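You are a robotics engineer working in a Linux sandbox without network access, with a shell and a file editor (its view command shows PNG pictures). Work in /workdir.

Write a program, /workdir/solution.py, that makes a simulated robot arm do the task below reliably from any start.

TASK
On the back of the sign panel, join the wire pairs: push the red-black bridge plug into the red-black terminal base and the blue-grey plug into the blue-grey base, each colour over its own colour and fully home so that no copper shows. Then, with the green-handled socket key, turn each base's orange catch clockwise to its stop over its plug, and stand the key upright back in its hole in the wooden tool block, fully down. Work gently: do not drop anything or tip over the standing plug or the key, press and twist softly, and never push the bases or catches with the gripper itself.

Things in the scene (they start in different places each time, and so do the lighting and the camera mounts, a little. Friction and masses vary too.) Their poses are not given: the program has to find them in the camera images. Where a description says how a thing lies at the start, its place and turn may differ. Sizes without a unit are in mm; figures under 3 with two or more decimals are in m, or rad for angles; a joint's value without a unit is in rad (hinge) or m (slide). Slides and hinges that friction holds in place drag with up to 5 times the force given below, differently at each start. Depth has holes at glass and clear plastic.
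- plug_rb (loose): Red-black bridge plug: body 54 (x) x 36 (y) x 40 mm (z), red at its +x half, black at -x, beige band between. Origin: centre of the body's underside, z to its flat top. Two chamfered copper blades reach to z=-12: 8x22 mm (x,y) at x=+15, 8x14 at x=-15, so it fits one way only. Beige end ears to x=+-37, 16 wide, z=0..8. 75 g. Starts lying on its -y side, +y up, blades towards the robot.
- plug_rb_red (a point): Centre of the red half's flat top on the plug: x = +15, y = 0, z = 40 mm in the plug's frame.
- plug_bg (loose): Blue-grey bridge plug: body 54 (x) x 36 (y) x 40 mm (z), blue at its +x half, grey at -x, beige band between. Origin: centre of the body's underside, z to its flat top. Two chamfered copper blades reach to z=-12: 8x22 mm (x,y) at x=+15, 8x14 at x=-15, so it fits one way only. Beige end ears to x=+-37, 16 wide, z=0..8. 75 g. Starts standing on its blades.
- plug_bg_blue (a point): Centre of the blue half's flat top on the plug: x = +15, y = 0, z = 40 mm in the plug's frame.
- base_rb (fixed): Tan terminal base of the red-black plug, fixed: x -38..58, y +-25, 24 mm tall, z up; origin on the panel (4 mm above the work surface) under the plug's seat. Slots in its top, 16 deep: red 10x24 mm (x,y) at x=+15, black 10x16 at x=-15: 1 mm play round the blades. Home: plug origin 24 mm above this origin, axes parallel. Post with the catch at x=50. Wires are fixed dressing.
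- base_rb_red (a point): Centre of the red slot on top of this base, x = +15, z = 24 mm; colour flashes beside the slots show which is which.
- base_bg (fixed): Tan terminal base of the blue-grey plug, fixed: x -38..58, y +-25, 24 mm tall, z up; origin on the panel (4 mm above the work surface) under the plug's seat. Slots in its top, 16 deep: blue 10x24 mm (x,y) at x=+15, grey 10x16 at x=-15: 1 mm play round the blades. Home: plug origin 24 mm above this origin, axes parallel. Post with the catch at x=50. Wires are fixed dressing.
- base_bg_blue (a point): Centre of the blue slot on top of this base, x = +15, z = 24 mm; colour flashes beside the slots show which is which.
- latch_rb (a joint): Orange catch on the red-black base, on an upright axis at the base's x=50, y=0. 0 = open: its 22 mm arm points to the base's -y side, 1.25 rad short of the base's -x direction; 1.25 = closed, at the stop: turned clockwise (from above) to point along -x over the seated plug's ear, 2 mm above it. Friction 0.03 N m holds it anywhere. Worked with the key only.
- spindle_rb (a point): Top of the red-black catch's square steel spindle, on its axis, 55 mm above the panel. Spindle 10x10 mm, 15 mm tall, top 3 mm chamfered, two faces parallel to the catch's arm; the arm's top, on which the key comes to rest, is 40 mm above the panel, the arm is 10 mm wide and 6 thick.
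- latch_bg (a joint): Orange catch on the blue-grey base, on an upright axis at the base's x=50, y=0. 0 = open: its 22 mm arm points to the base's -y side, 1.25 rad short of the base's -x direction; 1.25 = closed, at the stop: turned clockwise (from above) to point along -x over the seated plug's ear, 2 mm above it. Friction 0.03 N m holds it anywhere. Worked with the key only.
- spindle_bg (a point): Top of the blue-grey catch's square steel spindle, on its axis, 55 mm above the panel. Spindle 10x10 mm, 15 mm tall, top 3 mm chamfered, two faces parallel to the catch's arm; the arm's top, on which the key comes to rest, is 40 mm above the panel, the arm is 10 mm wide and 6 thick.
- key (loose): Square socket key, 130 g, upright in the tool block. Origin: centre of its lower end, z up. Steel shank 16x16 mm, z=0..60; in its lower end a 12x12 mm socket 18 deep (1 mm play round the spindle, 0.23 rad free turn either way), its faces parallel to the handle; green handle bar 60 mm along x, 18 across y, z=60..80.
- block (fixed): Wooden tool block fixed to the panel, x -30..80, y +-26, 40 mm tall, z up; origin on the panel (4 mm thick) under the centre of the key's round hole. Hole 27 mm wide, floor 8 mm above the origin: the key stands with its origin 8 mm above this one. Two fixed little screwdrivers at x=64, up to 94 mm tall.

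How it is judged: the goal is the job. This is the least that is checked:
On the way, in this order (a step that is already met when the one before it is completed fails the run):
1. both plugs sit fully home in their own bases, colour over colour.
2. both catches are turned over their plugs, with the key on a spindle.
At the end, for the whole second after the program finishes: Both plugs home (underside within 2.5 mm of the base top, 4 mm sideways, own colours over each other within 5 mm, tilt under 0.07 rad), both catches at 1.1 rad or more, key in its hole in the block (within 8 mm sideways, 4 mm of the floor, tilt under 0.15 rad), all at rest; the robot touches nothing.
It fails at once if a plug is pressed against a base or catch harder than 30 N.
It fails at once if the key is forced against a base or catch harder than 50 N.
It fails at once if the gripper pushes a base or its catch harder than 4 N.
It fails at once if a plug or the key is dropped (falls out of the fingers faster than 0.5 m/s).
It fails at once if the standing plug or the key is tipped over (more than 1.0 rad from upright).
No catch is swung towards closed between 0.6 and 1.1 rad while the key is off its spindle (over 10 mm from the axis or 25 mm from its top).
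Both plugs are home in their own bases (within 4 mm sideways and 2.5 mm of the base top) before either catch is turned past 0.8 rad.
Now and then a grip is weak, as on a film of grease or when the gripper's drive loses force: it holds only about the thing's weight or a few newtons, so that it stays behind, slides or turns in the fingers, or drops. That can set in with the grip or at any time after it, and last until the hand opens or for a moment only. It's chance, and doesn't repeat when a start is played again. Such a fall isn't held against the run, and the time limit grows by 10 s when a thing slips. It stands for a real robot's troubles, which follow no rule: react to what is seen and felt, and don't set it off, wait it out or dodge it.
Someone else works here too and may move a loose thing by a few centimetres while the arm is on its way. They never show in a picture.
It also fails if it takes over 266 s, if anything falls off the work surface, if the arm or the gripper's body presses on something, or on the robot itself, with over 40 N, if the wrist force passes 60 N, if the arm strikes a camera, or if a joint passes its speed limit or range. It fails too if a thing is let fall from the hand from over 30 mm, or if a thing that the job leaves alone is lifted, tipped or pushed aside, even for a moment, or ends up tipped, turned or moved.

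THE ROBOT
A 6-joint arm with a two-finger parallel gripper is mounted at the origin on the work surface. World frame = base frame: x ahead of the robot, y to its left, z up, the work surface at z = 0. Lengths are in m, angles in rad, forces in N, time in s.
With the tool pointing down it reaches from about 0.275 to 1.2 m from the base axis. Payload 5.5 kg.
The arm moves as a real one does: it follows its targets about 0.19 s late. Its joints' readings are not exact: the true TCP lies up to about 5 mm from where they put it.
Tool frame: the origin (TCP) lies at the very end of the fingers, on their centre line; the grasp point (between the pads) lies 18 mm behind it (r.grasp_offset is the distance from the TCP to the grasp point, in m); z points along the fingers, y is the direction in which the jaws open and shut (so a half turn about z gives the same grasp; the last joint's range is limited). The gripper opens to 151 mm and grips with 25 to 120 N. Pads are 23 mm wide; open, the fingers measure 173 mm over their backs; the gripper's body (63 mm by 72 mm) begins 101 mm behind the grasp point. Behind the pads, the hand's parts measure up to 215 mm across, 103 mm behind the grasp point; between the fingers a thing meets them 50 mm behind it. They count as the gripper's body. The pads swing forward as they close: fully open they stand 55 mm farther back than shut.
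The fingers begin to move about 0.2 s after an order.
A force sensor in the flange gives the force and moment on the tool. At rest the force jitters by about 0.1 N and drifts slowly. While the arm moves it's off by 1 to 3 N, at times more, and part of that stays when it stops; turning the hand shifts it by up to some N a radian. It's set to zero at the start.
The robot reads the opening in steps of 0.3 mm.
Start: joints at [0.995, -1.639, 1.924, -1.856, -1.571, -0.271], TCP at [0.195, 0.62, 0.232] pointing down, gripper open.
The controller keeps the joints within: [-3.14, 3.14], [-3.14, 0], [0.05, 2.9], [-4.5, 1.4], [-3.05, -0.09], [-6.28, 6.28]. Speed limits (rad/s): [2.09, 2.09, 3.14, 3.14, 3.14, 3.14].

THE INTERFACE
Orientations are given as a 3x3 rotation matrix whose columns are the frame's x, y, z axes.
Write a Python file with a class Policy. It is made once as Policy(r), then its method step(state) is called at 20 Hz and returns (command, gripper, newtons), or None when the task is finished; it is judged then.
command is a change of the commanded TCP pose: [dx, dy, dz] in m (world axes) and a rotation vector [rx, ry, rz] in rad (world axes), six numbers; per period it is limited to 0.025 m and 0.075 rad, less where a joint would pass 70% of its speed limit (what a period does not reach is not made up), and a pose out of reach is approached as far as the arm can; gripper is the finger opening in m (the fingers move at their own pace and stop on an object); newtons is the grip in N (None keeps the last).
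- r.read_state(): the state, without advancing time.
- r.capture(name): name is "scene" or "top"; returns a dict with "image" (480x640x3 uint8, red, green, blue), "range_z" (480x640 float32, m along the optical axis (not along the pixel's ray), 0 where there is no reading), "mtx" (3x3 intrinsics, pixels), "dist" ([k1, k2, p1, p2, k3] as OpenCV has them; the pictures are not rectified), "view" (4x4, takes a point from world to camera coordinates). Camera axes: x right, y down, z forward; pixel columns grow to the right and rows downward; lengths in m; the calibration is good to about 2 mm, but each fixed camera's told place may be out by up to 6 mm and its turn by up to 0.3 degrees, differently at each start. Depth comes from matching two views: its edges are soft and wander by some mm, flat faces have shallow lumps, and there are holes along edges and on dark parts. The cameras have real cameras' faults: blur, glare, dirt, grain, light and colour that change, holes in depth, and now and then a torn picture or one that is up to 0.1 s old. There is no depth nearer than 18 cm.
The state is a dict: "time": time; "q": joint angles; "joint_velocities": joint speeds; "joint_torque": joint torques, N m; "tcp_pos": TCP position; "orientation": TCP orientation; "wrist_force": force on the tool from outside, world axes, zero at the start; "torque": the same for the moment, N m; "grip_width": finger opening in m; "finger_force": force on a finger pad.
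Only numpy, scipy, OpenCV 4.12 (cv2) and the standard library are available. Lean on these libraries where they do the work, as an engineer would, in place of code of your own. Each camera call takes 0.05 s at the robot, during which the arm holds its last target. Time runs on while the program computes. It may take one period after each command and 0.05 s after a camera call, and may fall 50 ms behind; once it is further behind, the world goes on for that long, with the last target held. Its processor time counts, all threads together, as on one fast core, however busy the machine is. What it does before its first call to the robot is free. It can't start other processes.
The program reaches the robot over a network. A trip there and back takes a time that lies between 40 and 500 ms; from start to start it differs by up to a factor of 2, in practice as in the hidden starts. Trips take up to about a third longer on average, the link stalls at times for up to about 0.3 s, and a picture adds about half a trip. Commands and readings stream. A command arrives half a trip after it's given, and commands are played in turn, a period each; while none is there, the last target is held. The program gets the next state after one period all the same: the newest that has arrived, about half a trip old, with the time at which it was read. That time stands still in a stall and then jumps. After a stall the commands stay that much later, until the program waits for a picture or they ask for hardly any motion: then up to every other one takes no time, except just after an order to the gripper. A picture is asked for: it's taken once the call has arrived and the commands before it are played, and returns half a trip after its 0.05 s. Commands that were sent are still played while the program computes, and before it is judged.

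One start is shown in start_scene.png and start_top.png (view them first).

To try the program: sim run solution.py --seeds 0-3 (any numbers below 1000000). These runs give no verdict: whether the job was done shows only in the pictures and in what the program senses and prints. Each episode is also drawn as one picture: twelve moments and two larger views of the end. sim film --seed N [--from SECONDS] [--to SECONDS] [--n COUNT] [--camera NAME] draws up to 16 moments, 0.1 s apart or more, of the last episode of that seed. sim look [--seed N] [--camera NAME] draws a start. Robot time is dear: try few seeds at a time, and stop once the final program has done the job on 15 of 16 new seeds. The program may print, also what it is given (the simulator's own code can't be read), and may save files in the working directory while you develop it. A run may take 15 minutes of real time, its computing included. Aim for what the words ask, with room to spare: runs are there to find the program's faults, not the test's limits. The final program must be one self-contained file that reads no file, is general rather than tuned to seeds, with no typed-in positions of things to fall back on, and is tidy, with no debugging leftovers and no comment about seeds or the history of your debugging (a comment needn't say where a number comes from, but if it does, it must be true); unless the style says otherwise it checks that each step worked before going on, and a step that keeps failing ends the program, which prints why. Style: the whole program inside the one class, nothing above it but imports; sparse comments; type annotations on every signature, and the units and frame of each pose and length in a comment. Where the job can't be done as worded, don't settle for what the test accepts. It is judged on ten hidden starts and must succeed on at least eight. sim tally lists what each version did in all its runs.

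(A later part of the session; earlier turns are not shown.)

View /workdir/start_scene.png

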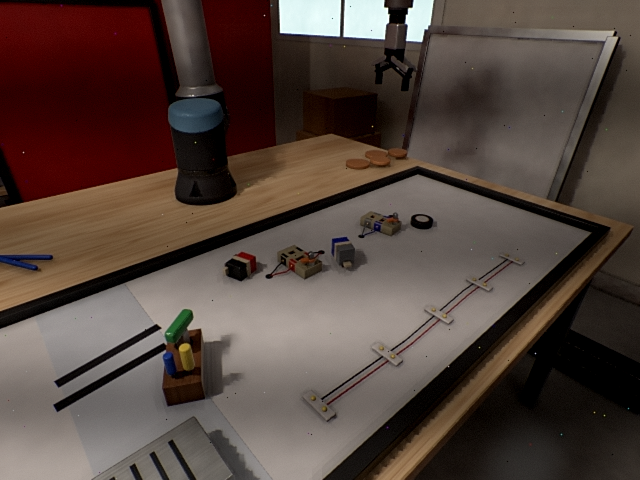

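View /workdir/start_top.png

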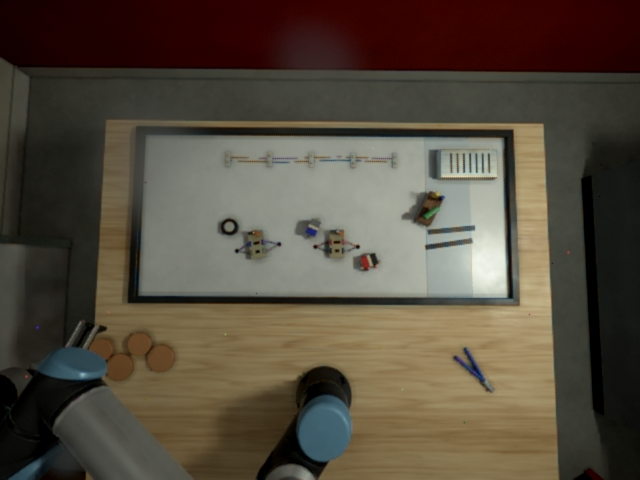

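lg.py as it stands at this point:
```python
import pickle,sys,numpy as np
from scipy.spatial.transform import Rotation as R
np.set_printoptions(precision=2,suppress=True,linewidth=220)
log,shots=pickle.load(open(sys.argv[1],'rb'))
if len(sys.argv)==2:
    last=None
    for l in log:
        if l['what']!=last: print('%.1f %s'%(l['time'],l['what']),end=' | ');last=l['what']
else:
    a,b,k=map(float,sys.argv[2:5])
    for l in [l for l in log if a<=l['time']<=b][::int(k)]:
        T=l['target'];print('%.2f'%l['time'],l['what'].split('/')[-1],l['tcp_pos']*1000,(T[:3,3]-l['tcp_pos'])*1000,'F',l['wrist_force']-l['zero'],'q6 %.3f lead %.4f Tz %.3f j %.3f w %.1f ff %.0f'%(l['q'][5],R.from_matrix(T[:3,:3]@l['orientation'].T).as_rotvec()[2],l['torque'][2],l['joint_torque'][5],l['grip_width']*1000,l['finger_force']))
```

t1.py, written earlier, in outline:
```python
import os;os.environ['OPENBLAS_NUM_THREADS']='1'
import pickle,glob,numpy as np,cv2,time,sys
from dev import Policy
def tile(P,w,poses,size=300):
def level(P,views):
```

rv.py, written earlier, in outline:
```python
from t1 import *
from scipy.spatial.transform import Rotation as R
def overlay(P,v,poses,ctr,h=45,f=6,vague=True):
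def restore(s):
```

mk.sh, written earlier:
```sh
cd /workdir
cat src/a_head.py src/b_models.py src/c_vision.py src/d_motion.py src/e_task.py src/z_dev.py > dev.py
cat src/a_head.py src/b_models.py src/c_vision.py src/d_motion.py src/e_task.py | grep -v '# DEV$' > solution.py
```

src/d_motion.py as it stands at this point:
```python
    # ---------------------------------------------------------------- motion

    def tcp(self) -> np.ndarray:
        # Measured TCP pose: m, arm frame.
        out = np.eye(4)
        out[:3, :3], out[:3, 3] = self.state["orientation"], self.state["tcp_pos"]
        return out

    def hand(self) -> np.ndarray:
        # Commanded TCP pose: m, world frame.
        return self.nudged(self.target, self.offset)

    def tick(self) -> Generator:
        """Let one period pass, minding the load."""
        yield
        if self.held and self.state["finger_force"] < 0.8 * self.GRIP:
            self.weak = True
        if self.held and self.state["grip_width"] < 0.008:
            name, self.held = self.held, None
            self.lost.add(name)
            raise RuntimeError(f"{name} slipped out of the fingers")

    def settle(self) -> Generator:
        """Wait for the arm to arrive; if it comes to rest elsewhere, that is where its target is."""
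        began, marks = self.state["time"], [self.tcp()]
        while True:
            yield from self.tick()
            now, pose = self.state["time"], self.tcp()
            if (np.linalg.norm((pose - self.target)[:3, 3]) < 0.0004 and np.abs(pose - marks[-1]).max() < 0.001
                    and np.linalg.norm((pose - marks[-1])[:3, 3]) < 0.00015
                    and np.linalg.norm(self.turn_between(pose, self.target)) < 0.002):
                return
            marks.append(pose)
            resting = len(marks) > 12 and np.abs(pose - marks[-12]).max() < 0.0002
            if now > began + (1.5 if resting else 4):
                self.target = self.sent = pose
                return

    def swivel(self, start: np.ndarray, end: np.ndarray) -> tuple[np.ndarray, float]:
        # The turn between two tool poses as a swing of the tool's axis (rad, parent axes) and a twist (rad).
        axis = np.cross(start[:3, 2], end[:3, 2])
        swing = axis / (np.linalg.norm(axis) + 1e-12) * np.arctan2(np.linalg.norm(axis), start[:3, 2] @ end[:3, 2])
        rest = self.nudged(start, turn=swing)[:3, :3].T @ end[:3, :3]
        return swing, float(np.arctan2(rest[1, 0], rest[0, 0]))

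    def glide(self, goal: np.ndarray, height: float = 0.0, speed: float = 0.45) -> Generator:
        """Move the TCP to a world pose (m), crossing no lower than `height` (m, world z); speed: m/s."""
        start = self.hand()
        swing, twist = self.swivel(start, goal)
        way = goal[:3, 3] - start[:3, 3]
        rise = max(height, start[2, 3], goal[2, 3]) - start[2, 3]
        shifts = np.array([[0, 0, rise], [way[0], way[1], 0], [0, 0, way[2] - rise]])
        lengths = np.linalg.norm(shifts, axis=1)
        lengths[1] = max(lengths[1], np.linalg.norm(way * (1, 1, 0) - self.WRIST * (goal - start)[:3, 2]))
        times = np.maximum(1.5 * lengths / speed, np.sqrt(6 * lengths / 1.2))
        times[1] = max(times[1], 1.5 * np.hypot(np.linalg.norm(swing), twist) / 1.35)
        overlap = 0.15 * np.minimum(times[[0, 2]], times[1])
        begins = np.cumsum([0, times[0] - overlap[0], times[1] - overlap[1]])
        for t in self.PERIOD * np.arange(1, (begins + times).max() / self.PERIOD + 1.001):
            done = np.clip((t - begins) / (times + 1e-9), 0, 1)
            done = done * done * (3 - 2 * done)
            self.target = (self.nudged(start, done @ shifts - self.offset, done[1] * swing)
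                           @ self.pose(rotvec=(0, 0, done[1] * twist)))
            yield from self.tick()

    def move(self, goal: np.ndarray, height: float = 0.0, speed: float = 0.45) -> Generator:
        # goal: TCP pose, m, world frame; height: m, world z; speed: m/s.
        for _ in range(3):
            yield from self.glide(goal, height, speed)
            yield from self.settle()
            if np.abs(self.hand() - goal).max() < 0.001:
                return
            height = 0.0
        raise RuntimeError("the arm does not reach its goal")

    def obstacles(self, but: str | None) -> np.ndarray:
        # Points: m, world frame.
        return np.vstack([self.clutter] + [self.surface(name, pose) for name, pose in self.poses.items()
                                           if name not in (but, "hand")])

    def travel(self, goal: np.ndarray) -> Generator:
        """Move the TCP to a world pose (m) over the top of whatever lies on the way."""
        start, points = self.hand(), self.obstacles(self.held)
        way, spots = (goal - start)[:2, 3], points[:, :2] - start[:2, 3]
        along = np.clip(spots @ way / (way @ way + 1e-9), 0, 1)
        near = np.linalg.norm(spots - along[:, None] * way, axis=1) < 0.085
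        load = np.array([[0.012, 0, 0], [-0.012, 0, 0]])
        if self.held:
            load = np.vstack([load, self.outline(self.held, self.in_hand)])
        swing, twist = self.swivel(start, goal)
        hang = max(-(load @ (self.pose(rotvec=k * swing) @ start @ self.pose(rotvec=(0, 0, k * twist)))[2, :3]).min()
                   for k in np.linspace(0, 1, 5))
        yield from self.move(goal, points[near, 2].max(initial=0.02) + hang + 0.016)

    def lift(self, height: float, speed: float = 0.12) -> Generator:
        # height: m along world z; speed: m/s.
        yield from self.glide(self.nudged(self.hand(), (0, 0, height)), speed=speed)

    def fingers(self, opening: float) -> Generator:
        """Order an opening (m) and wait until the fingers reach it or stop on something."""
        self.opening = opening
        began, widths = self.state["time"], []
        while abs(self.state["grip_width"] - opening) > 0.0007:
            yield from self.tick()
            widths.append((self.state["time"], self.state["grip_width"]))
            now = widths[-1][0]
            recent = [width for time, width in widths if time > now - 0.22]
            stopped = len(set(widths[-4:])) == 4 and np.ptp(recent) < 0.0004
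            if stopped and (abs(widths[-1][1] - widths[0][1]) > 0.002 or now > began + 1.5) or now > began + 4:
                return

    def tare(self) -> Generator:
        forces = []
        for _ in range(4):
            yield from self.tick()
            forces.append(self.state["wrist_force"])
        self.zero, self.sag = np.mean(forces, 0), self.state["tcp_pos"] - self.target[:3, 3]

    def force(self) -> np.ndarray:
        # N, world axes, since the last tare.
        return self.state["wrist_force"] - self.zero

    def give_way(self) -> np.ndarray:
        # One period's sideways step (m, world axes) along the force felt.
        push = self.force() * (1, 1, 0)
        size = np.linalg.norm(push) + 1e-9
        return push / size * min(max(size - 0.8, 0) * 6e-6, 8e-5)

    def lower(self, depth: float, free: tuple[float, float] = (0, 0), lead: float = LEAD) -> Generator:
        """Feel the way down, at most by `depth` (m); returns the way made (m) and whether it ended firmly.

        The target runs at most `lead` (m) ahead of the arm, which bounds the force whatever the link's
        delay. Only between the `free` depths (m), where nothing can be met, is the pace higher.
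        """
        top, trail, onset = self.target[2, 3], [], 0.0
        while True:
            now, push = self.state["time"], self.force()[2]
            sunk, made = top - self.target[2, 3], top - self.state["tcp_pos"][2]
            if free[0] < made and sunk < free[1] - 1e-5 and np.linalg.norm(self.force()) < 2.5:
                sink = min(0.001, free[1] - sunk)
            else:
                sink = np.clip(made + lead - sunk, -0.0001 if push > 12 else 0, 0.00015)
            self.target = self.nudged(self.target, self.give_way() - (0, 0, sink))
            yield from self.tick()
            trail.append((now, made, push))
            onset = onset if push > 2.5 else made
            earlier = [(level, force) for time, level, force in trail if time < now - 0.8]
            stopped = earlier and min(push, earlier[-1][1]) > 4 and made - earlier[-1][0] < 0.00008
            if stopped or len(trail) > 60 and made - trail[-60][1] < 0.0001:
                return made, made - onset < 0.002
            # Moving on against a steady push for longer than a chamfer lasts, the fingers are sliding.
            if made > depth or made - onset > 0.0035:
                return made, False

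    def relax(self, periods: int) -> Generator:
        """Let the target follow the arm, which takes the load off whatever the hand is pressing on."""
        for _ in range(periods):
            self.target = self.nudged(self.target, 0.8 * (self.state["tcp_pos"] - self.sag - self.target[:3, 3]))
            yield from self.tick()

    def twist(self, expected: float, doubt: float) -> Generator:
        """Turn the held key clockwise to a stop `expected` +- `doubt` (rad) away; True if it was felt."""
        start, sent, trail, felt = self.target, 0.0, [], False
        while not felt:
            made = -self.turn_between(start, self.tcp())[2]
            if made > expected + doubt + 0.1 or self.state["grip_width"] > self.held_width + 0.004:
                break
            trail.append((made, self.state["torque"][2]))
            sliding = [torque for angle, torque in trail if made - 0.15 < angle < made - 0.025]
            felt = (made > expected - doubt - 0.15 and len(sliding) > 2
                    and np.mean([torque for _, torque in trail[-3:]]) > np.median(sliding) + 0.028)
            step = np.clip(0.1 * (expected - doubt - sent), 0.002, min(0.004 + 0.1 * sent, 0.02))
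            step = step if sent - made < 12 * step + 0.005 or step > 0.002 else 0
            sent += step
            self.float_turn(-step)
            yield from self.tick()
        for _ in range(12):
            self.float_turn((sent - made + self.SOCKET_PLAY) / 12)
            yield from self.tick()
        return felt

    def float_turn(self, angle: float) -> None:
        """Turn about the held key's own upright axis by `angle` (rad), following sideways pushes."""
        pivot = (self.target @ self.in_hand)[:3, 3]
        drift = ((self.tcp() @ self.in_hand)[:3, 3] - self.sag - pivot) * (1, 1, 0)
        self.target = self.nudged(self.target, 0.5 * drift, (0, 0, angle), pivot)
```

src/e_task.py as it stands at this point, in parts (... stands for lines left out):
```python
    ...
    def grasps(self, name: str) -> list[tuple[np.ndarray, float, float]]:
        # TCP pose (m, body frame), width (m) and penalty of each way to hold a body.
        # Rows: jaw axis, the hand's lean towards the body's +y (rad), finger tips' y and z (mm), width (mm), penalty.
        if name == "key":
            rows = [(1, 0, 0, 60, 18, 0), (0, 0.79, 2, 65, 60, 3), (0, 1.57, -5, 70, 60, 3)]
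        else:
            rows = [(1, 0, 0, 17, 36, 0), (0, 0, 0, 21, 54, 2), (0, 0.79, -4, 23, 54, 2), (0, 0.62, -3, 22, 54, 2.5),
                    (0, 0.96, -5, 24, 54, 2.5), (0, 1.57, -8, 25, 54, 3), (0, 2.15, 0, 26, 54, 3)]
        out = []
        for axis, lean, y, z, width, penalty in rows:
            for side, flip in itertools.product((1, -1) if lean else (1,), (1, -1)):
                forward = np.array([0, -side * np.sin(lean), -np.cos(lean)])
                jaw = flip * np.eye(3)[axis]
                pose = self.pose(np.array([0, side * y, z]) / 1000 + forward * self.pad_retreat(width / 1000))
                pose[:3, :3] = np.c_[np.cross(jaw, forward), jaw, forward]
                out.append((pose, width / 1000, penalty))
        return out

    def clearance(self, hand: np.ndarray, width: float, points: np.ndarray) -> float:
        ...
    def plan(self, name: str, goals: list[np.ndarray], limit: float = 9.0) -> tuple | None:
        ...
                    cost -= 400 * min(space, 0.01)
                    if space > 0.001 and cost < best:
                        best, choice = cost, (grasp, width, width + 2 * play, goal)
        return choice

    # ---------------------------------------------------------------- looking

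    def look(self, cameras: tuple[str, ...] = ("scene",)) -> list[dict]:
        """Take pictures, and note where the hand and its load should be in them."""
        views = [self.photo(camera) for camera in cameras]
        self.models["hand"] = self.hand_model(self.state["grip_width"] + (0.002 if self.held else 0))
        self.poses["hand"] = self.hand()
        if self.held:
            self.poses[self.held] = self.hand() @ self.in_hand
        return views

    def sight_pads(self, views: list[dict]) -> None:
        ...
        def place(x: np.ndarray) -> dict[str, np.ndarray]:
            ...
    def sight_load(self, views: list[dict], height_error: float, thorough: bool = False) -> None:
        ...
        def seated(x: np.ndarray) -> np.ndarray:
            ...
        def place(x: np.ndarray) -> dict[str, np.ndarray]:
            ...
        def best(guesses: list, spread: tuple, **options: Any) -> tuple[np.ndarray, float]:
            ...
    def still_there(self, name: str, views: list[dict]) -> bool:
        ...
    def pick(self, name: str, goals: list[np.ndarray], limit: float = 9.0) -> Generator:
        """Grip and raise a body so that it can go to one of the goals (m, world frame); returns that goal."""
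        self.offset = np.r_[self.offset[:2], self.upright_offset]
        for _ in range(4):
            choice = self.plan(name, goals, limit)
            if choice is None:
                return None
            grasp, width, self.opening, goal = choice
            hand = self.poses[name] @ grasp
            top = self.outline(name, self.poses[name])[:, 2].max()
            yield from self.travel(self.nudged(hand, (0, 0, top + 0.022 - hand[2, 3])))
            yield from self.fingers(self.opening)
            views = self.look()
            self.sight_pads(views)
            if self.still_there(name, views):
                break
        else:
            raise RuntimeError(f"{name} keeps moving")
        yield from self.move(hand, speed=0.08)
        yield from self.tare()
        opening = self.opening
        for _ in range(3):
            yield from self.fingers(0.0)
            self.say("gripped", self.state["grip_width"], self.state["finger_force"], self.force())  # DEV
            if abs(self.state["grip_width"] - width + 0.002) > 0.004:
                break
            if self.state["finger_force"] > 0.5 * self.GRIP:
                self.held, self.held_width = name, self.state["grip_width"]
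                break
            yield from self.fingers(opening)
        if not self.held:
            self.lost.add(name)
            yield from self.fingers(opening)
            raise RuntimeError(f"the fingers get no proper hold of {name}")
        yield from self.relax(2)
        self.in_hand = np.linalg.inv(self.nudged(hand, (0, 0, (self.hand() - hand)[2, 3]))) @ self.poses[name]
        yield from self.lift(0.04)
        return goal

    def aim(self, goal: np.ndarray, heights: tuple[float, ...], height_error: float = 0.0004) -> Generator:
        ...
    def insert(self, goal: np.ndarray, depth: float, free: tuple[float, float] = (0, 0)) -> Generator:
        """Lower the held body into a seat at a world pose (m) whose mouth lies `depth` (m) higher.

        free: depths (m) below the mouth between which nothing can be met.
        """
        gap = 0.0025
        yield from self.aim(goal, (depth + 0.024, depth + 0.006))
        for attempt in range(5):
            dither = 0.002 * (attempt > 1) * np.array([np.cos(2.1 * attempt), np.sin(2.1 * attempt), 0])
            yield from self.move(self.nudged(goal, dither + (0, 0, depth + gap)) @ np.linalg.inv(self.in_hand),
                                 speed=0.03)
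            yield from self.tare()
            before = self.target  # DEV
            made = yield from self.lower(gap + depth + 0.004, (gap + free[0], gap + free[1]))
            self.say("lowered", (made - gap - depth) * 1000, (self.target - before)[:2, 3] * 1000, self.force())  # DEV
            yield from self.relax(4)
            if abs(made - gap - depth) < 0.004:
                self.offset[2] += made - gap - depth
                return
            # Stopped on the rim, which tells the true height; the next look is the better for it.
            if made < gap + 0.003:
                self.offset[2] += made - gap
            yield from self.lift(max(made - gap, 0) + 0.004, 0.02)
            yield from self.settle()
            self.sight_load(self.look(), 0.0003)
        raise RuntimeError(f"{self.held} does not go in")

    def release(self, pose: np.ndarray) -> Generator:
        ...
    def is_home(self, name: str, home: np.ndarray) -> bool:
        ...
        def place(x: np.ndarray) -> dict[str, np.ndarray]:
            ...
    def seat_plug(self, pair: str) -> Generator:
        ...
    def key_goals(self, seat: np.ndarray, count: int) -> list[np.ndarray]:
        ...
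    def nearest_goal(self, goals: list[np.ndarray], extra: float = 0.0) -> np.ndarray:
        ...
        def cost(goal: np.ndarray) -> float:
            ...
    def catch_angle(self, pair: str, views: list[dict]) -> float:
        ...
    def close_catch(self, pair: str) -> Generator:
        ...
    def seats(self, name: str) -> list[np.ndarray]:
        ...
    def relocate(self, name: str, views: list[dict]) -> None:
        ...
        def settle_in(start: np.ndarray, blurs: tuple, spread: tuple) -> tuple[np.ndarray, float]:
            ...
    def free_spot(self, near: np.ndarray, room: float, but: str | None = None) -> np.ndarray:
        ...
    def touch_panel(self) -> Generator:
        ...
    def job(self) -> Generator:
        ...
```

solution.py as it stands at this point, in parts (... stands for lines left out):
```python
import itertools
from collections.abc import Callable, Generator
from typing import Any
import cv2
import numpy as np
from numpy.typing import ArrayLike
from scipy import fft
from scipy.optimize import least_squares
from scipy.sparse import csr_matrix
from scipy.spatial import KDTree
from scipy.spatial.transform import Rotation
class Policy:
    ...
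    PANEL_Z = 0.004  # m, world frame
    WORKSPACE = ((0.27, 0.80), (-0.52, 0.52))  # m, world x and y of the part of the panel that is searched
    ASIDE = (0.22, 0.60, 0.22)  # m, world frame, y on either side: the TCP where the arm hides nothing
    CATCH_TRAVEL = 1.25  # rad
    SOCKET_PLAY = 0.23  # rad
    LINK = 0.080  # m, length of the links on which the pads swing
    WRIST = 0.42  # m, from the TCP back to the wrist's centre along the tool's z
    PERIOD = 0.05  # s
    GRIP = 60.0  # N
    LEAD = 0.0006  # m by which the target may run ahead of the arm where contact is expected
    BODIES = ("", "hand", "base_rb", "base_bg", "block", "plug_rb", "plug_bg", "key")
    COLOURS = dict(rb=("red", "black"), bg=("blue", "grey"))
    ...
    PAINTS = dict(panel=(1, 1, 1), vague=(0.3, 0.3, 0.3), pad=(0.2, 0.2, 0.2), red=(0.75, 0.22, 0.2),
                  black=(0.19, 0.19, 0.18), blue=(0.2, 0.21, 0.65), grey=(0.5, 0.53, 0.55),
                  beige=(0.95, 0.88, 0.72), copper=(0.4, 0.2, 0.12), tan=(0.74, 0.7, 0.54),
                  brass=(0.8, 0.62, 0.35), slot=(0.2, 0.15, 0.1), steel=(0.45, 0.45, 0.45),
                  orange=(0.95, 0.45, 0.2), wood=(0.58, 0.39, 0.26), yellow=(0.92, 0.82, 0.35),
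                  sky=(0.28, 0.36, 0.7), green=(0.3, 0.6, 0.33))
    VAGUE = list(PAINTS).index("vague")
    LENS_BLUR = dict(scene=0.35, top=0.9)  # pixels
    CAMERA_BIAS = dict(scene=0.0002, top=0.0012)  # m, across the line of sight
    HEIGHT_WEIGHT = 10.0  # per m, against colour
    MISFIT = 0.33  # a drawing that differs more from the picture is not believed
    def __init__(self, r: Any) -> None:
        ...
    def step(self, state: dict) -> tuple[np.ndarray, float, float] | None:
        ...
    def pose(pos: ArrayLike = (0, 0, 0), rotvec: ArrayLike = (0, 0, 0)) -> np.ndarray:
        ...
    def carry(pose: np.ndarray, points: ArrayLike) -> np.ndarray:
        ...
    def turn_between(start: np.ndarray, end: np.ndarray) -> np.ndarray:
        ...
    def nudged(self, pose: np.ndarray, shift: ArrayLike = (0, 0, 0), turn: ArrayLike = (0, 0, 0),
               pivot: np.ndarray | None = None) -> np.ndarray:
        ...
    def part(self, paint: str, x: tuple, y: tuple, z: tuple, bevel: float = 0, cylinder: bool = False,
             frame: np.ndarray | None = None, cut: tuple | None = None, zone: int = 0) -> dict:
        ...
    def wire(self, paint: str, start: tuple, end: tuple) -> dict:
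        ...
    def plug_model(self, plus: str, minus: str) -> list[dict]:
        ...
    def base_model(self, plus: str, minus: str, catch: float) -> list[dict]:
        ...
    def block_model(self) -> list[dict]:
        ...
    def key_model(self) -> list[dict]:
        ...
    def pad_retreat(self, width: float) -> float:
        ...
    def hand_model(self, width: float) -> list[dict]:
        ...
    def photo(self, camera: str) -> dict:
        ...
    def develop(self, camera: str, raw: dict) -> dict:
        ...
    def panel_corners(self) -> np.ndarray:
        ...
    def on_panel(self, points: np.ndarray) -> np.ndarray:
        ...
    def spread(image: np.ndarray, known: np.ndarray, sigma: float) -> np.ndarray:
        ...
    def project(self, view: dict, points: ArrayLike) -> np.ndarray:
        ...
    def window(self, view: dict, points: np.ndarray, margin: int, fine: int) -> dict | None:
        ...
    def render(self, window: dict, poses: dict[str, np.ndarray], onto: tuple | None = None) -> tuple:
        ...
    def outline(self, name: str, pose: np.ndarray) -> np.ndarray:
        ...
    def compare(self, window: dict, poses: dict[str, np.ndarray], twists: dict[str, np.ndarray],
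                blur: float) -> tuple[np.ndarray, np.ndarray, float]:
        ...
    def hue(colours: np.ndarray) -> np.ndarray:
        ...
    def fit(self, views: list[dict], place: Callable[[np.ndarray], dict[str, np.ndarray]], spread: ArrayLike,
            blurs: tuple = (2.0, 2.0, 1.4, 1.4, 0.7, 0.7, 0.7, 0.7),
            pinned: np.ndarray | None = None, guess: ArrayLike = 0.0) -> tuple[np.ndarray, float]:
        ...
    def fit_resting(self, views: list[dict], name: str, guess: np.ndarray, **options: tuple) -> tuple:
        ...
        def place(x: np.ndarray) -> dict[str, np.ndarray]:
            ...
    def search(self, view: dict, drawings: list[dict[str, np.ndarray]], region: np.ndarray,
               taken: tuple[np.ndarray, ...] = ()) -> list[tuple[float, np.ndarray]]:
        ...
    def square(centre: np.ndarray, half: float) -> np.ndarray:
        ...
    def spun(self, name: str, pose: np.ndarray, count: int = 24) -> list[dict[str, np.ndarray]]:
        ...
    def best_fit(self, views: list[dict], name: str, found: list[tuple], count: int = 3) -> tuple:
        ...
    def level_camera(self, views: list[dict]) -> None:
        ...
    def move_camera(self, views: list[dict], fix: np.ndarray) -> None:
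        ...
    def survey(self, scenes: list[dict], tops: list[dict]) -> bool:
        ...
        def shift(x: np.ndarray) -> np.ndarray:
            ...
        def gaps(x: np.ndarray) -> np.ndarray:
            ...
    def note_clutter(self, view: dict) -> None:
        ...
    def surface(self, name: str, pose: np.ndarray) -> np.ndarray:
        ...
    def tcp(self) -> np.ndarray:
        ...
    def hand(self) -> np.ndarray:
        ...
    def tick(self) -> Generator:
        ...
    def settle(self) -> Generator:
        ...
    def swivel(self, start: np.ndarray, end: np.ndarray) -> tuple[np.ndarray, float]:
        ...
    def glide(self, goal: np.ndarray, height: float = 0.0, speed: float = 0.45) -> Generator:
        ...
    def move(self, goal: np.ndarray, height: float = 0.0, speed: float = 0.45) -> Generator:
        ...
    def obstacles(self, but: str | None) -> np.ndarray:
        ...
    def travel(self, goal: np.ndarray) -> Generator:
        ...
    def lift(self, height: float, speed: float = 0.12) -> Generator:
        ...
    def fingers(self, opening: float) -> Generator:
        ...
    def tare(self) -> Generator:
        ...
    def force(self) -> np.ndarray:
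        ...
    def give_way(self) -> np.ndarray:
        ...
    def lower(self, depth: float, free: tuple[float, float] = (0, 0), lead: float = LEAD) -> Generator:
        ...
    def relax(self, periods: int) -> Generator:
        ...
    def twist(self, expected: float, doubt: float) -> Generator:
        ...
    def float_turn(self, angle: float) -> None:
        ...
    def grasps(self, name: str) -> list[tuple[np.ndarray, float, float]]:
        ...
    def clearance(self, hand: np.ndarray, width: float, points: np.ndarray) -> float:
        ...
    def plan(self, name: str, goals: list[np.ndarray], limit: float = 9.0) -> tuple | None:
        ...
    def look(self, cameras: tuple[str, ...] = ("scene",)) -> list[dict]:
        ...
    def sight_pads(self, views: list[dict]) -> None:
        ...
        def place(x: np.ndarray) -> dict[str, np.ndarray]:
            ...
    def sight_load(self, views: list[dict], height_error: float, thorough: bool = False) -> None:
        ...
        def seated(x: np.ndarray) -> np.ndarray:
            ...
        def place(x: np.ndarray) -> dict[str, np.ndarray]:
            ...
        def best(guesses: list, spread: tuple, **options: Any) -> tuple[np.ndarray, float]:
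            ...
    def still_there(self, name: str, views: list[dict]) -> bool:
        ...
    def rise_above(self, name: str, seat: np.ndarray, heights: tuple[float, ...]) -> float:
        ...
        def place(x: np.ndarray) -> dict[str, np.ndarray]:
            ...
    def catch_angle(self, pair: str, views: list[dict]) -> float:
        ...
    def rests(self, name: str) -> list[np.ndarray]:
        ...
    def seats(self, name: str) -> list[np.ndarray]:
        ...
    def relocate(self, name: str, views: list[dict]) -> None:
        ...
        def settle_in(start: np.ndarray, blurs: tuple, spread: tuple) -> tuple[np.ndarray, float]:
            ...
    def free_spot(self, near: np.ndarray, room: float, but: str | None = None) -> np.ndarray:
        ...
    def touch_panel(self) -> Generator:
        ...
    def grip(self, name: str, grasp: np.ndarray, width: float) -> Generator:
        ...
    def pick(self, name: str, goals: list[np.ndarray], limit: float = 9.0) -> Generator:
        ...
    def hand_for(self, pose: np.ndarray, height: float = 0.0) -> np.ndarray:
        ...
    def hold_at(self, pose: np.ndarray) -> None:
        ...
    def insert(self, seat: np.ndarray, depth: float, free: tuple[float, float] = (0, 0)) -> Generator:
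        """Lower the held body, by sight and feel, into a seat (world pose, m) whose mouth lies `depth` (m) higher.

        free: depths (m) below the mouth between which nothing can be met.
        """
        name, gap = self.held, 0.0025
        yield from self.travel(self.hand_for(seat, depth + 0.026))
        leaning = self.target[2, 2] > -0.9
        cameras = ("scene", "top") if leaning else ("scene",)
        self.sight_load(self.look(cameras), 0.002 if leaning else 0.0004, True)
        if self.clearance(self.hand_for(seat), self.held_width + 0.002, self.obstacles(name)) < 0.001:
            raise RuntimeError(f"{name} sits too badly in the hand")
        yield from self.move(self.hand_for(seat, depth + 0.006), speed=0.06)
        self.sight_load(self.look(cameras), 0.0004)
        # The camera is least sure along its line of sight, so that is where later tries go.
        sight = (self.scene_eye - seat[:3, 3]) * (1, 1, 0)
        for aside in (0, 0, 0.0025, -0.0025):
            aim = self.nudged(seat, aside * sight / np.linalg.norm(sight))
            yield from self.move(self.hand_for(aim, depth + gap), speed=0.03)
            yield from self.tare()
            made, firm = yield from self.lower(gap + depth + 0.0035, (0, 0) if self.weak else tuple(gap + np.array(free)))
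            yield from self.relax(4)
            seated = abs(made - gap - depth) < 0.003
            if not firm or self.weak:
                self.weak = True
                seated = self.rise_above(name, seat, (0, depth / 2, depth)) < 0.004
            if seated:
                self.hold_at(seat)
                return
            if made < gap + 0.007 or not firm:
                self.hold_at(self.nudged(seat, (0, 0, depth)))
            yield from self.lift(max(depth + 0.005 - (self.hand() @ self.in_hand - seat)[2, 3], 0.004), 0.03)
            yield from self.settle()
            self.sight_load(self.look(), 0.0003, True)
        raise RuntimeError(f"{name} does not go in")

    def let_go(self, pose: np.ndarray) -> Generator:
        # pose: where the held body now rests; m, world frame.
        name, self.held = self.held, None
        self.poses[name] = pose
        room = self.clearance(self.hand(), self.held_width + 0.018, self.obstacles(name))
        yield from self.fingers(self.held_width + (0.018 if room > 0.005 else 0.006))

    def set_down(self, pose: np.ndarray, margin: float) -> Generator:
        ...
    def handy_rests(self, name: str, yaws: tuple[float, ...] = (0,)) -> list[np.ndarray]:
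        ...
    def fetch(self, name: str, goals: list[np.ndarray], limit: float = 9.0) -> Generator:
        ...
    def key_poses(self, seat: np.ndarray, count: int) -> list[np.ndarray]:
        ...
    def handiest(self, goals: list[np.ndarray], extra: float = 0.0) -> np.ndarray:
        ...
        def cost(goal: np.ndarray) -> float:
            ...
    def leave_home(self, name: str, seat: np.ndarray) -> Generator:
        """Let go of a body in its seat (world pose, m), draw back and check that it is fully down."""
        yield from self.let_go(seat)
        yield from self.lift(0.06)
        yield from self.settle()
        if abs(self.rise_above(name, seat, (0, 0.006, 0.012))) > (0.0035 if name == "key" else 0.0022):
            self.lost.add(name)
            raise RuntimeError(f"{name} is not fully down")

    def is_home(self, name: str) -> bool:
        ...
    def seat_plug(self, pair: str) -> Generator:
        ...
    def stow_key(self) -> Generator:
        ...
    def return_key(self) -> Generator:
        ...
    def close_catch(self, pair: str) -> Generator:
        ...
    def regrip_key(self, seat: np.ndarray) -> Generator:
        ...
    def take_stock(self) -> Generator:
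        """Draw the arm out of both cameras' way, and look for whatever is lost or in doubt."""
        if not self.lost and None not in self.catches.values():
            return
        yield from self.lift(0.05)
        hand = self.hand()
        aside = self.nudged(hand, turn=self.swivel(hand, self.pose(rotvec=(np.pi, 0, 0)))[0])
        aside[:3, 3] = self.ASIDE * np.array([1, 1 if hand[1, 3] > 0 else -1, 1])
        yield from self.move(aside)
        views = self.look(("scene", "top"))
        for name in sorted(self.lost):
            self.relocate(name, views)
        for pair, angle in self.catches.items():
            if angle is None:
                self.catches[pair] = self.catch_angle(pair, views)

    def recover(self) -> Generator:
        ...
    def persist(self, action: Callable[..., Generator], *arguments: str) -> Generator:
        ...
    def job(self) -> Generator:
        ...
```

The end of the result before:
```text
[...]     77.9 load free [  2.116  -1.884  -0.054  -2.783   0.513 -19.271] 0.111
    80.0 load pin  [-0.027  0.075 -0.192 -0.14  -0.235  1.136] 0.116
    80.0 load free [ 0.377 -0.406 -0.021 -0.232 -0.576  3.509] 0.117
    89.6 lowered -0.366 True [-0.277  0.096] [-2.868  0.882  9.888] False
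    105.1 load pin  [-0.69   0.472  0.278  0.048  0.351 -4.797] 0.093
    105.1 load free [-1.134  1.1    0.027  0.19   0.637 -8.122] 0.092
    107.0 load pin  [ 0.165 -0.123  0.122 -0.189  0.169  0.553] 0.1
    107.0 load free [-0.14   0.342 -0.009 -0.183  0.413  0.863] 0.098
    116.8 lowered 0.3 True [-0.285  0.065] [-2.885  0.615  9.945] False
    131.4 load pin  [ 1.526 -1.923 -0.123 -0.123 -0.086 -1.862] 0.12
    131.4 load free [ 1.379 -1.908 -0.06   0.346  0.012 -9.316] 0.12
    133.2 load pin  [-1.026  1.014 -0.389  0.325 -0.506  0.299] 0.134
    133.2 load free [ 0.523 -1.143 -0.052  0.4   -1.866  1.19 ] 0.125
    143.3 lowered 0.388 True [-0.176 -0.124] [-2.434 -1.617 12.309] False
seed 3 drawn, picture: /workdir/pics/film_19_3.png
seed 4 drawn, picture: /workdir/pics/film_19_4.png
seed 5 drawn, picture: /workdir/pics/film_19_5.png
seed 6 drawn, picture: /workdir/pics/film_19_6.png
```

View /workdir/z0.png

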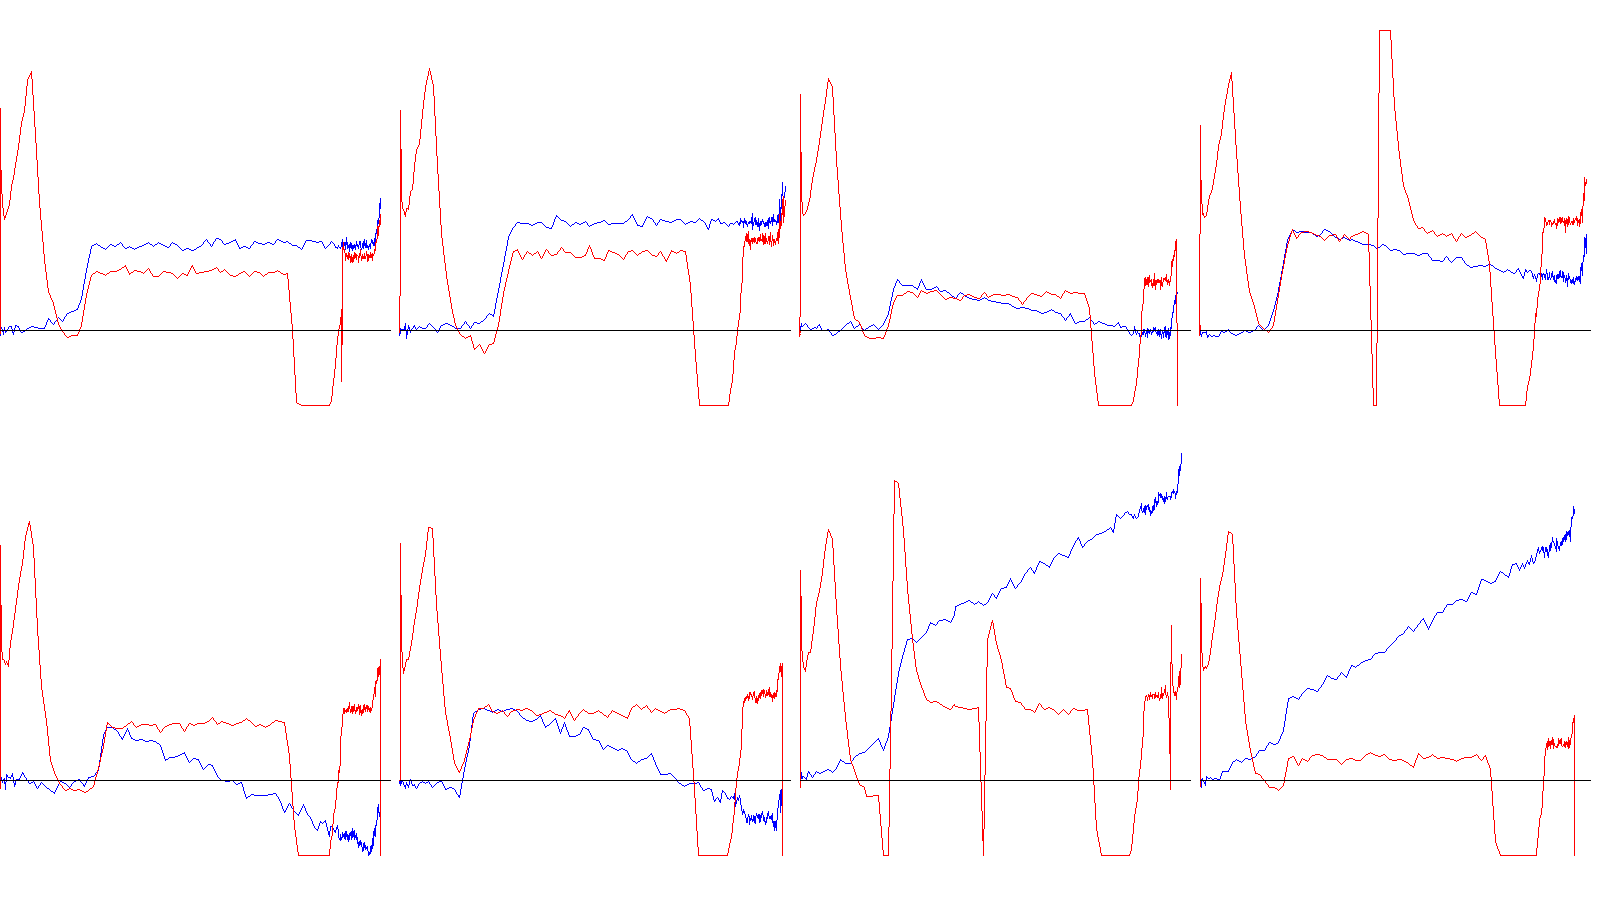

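```bash
cd /workdir; python3 lg.py e/r_75457.pkl 13.1 14.0 1 | cut -c1-100; python3 lg.py e/r_70437.pkl 69.4 70.6 2 | cut -c1-150;  python3 - <<'E'
s=open('src/d_motion.py').read()
s=s.replace("made - 0.15 < angle < made - 0.025","made - 0.07 < angle < made - 0.02")
s=s.replace('''    def tare(''','''    def squeeze(self, width: float) -> Generator:
        """Close on something `width` (m) wide, taking the last few mm slowly."""
        for opening in np.r_[np.linspace(self.opening, width + 0.006, 4), width + np.linspace(0.005, -0.005, 11)]:
            self.opening = opening
            yield from self.tick()
        self.opening = 0.0
        began = self.state["time"]
        yield from self.fingers(0.0)
        while self.state["finger_force"] < 0.9 * self.GRIP and self.state["time"] < began + 1.2:
            yield from self.tick()

    def tare(''').replace('''        self.opening = 0.0
        began''','''        began''')
s=s.replace("abs(widths[-1][1] - widths[0][1]) > 0.002 or now > began + 1.5","abs(widths[-1][1] - widths[0][1]) > 0.002 or now > began + 1.0")
open('src/d_motion.py','w').write(s)
s=open('src/e_task.py').read()
s=s.replace("yield from self.fingers(0.0)","yield from self.squeeze(width)")
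s=s.replace("(0, 0.79, -4, 23, 54, 2), (0, 0.62, -3, 22, 54, 2.5)","(0, 0.79, -4, 25, 54, 2), (0, 0.62, -3, 24, 54, 2.5)").replace("(0, 0.96, -5, 24, 54, 2.5)","(0, 0.96, -5, 26, 54, 2.5)")
s=s.replace("(0.018 if room > 0.005 else 0.006)","(0.018 if room > 0.005 else 0.0048)")
s=s.replace('''            views = self.look()
            self.sight_pads''','''            views = self.look()
            self.sight_pads''').replace('''def look(self, cameras: tuple[str, ...] = ("scene",)) -> list[dict]:
        """Take pictures, and note where the hand and its load should be in them."""
        views = [self.photo(camera) for camera in cameras]''','''def look(self, both: bool = False) -> list[dict]:
        """Take pictures, and note where the hand and its load should be; an upright hand blocks the top view."""
        views = [self.photo(camera) for camera in ("scene", "top")[:1 + (both or self.leaning())]]''')
s=s.replace('''    def look(''','''    def leaning(self) -> bool:
        return bool(self.target[2, 2] > -0.9)

    def look(''')
s=s.replace('''        leaning = self.target[2, 2] > -0.9
        cameras = ("scene", "top") if leaning else ("scene",)
''','').replace("self.look(cameras), 0.002 if leaning else","self.look(), 0.002 if self.leaning() else").replace("self.look(cameras)","self.look()").replace('self.look(("scene", "top"))','self.look(both=True)')
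s=s.replace("(0, depth / 2, depth)) < 0.004","(0, depth / 2, depth)) < depth / 3").replace('(0.0035 if name == "key" else 0.0022)','(0.007 if name == "key" else 0.0022)')
open('src/e_task.py','w').write(s)
E
sh mk.sh; mkdir -p d2; cat > probe2.py <<'E'
import pickle,os
class Policy:
    def __init__(s,r): s.r=r
    def step(s,st):
        caps=[(c,s.r.capture(c)) for c in ('scene','top')*2]
        pickle.dump(caps,open('/workdir/d2/c%05d.pkl'%(abs(caps[0][1]['view'][:3,3]).sum()*1e5%1e5),'wb'))
E
sim run probe2.py --seeds 100-131 | grep -c "ran"
cat > t7.py <<'E'
from t1 import *
from rv import overlay,grid
import multiprocessing as mp
def one(f):
    caps=pickle.load(open(f,'rb'));P=Policy(None)
    sc=[P.develop(*c) for c in caps[0::2]];tp=[P.develop(*c) for c in caps[1::2]]
    ok=P.survey(sc,tp);P.scene_eye=sc[0]['eye'][:3,3];P.state=dict(q=np.zeros(6));P.target=P.pose((.5,0,.1),(np.pi,0,0))
    pl=[]
    for n in('plug_bg','plug_rb'):
        c=P.plan(n,[P.seats(n)[0]]);pl.append(None if c is None else (round(np.arccos(-c[0][2,2]),2),c[1],round(c[2],3)))
        if n=='plug_bg': old=P.poses[n];P.poses[n]=P.seats(n)[0]
    c=P.plan('key',P.key_poses(P.seats('key')[1],4),0);pl.append(c and round(c[2],3));P.poses['plug_bg']=old
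    s='%s %s mis %s gap %s pair %.3f %s'%(f[3:9],ok,np.array(list(P.misfits.values())).round(2),np.linalg.norm(P.gap[0],axis=1).round(1),abs(np.diff(P.pairs)[0]),str(pl).replace('np.float64',''))
    v=tp[1];im=cv2.resize((v['image']/v['white'])[150:300,170:470,::-1]*200,None,fx=1.6,fy=1.6,interpolation=cv2.INTER_CUBIC).clip(0,255).astype(np.uint8)
    for q in (P.project(v,P.clutter)-[170,150]+.5)*1.6: cv2.circle(im,tuple(q.astype(int)),0,(255,0,255))
    for n,T in P.poses.items():
        q=(P.project(v,P.carry(T,P.models[n][0]['corners']))-[170,150]+.5)*1.6;cv2.polylines(im,[cv2.convexHull(q.astype(np.int32))],True,(0,0,255) if 'rb' in n else (255,0,0) if 'bg' in n else (0,255,255),1)
    cv2.putText(im,f[3:9],(3,12),0,.4,(0,0,0));return s,im
r=mp.Pool(4).map(one,sorted(glob.glob('d2/*.pkl')))
for s,_ in r: print(s)
cv2.imwrite('z0.png',grid([i for _,i in r],4))
E
python3 t7.py
```

View /workdir/z0.png

```text
13.12 lower [420.04 129.99   4.81] [-0.04  0.01 -0.6 ] F [-1.95  0.15  3.72] q6 -1.373 lead 0.0000 T
13.18 lower [420.07 129.98   4.79] [-0.09  0.02 -0.6 ] F [-2.71  0.39  6.22] q6 -1.373 lead -0.0000 
13.22 lower [420.09 129.98   4.77] [-0.13  0.02 -0.6 ] F [-4.23  0.39  8.76] q6 -1.373 lead -0.0000 
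13.28 lower [420.12 129.97   4.76] [-0.18  0.03 -0.6 ] F [-5.8  -0.06 11.1 ] q6 -1.373 lead -0.0000 
13.32 lower [420.14 129.97   4.75] [-0.24  0.04 -0.6 ] F [-6.74  0.58 13.63] q6 -1.373 lead -0.0001 
13.38 lower [420.17 129.96   4.73] [-0.31  0.05 -0.6 ] F [-7.68  0.28 16.24] q6 -1.373 lead -0.0001 
13.43 lower [420.19 129.95   4.72] [-0.39  0.06 -0.6 ] F [-9.24  0.36 18.56] q6 -1.373 lead -0.0001 
13.47 lower [420.22 129.95   4.72] [-0.47  0.06 -0.6 ] F [-10.25   0.11  20.69] q6 -1.373 lead -0.00
13.53 lower [420.24 129.95   4.71] [-0.55  0.07 -0.6 ] F [-10.68   0.24  22.16] q6 -1.373 lead -0.00
13.57 lower [420.28 129.95   4.71] [-0.65  0.07 -0.6 ] F [-10.49   0.46  21.5 ] q6 -1.373 lead -0.00
13.62 lower [420.28 129.95   4.7 ] [-0.71  0.07 -0.6 ] F [-10.75   0.26  22.57] q6 -1.373 lead -0.00
13.68 lower [420.28 129.94   4.7 ] [-0.77  0.07 -0.6 ] F [-10.71   0.27  22.86] q6 -1.373 lead -0.00
13.72 lower [420.27 129.94   4.69] [-0.82  0.08 -0.6 ] F [-10.79   0.59  23.13] q6 -1.373 lead -0.00
13.78 lower [420.26 129.95   4.69] [-0.87  0.08 -0.6 ] F [-10.55   0.25  22.89] q6 -1.373 lead -0.00
13.82 lower [420.25 129.95   4.69] [-0.92  0.08 -0.6 ] F [-10.04   0.11  22.47] q6 -1.373 lead -0.00
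13.87 lower [420.24 129.95   4.69] [-0.95  0.07 -0.6 ] F [-9.6   0.49 21.7 ] q6 -1.373 lead -0.0001 
13.93 lower [420.21 129.95   4.69] [-0.97  0.08 -0.6 ] F [-8.65  0.61 20.67] q6 -1.373 lead -0.0001 
13.97 lower [420.2  129.96   4.7 ] [-1.01  0.08 -0.6 ] F [-8.23  0.63 19.76] q6 -1.373 lead -0.0001 
69.44 relax [610.36  41.38  52.83] [ 0.05 -0.01  0.04] F [-2.53  1.48 12.58] q6 2.374 lead -0.0005 Tz -0.859 j 0.388 w 52.1 ff 64
69.54 fingers [610.35  41.39  52.84] [ 0.05 -0.02  0.04] F [-1.98  1.24 12.28] q6 2.374 lead -0.0005 Tz -0.733 j 0.373 w 52.1 ff 63
69.64 fingers [610.35  41.39  52.87] [ 0.06 -0.02  0.01] F [-1.93  1.01 10.94] q6 2.374 lead -0.0005 Tz -0.630 j 0.340 w 52.1 ff 63
69.74 fingers [610.36  41.34  52.94] [ 0.05  0.04 -0.07] F [-1.57  0.17  6.57] q6 2.374 lead -0.0003 Tz -0.451 j 0.227 w 52.1 ff 63
69.84 fingers [610.37  41.32  52.99] [ 0.04  0.06 -0.11] F [-1.16  0.06  4.81] q6 2.374 lead -0.0002 Tz -0.322 j 0.187 w 52.1 ff 63
69.94 fingers [610.36  41.32  52.99] [ 0.04  0.06 -0.11] F [-1.22 -0.53  4.12] q6 2.374 lead -0.0001 Tz -0.287 j 0.166 w 52.1 ff 63
70.04 glide [610.4   41.37  52.88] [0.01 0.   0.76] F [0.02 0.23 0.85] q6 2.374 lead 0.0000 Tz 0.063 j -0.003 w 58.1 ff 0
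70.14 glide [610.41  41.38  52.88] [-0.   -0.01  6.24] F [0.18 0.34 1.22] q6 2.374 lead -0.0000 Tz 0.068 j 0.000 w 58.1 ff 0
70.24 glide [610.41  41.38  52.88] [-0.   -0.01 15.55] F [0.17 0.27 0.97] q6 2.374 lead -0.0000 Tz 0.061 j -0.005 w 58.1 ff 0
70.34 glide [610.39  41.38  52.93] [ 0.02 -0.   26.95] F [ 0.28 -0.02  0.83] q6 2.374 lead 0.0000 Tz 0.064 j 0.008 w 58.1 ff 0
70.44 glide [610.3   41.35  54.24] [ 0.11  0.02 37.52] F [ 0.12 -0.03  0.42] q6 2.374 lead 0.0000 Tz 0.062 j 0.004 w 58.1 ff 0
70.54 glide [610.25  41.33  58.69] [ 0.16  0.05 43.67] F [ 0.32  1.34 -0.8 ] q6 2.374 lead 0.0000 Tz 0.050 j -0.003 w 58.1 ff 0
32
multiprocessing.pool.RemoteTraceback: 
"""
Traceback (most recent call last):
  File "/workdir/t7.py", line 7, in one
    ok=P.survey(sc,tp);P.scene_eye=sc[0]['eye'][:3,3];P.state=dict(q=np.zeros(6));P.target=P.pose((.5,0,.1),(np.pi,0,0))
  File "/workdir/dev.py", line 549, in survey
    shifts = [self.search(scene, [{name: pose}], self.square(pose[:3, 3], 0.025))[0][1] - pose
              ~~~~~~~~~~~~~~~~~~~~~~~~~~~~~~~~~~~~~~~~~~~~~~~~~~~~~~~~~~~~~~~~~~~^^^
IndexError: list index out of range
"""

The above exception was the direct cause of the following exception:

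Traceback (most recent call last):
  File "/workdir/t7.py", line 19, in <module>
    r=mp.Pool(4).map(one,sorted(glob.glob('d2/*.pkl')))
IndexError: list index out of range
```

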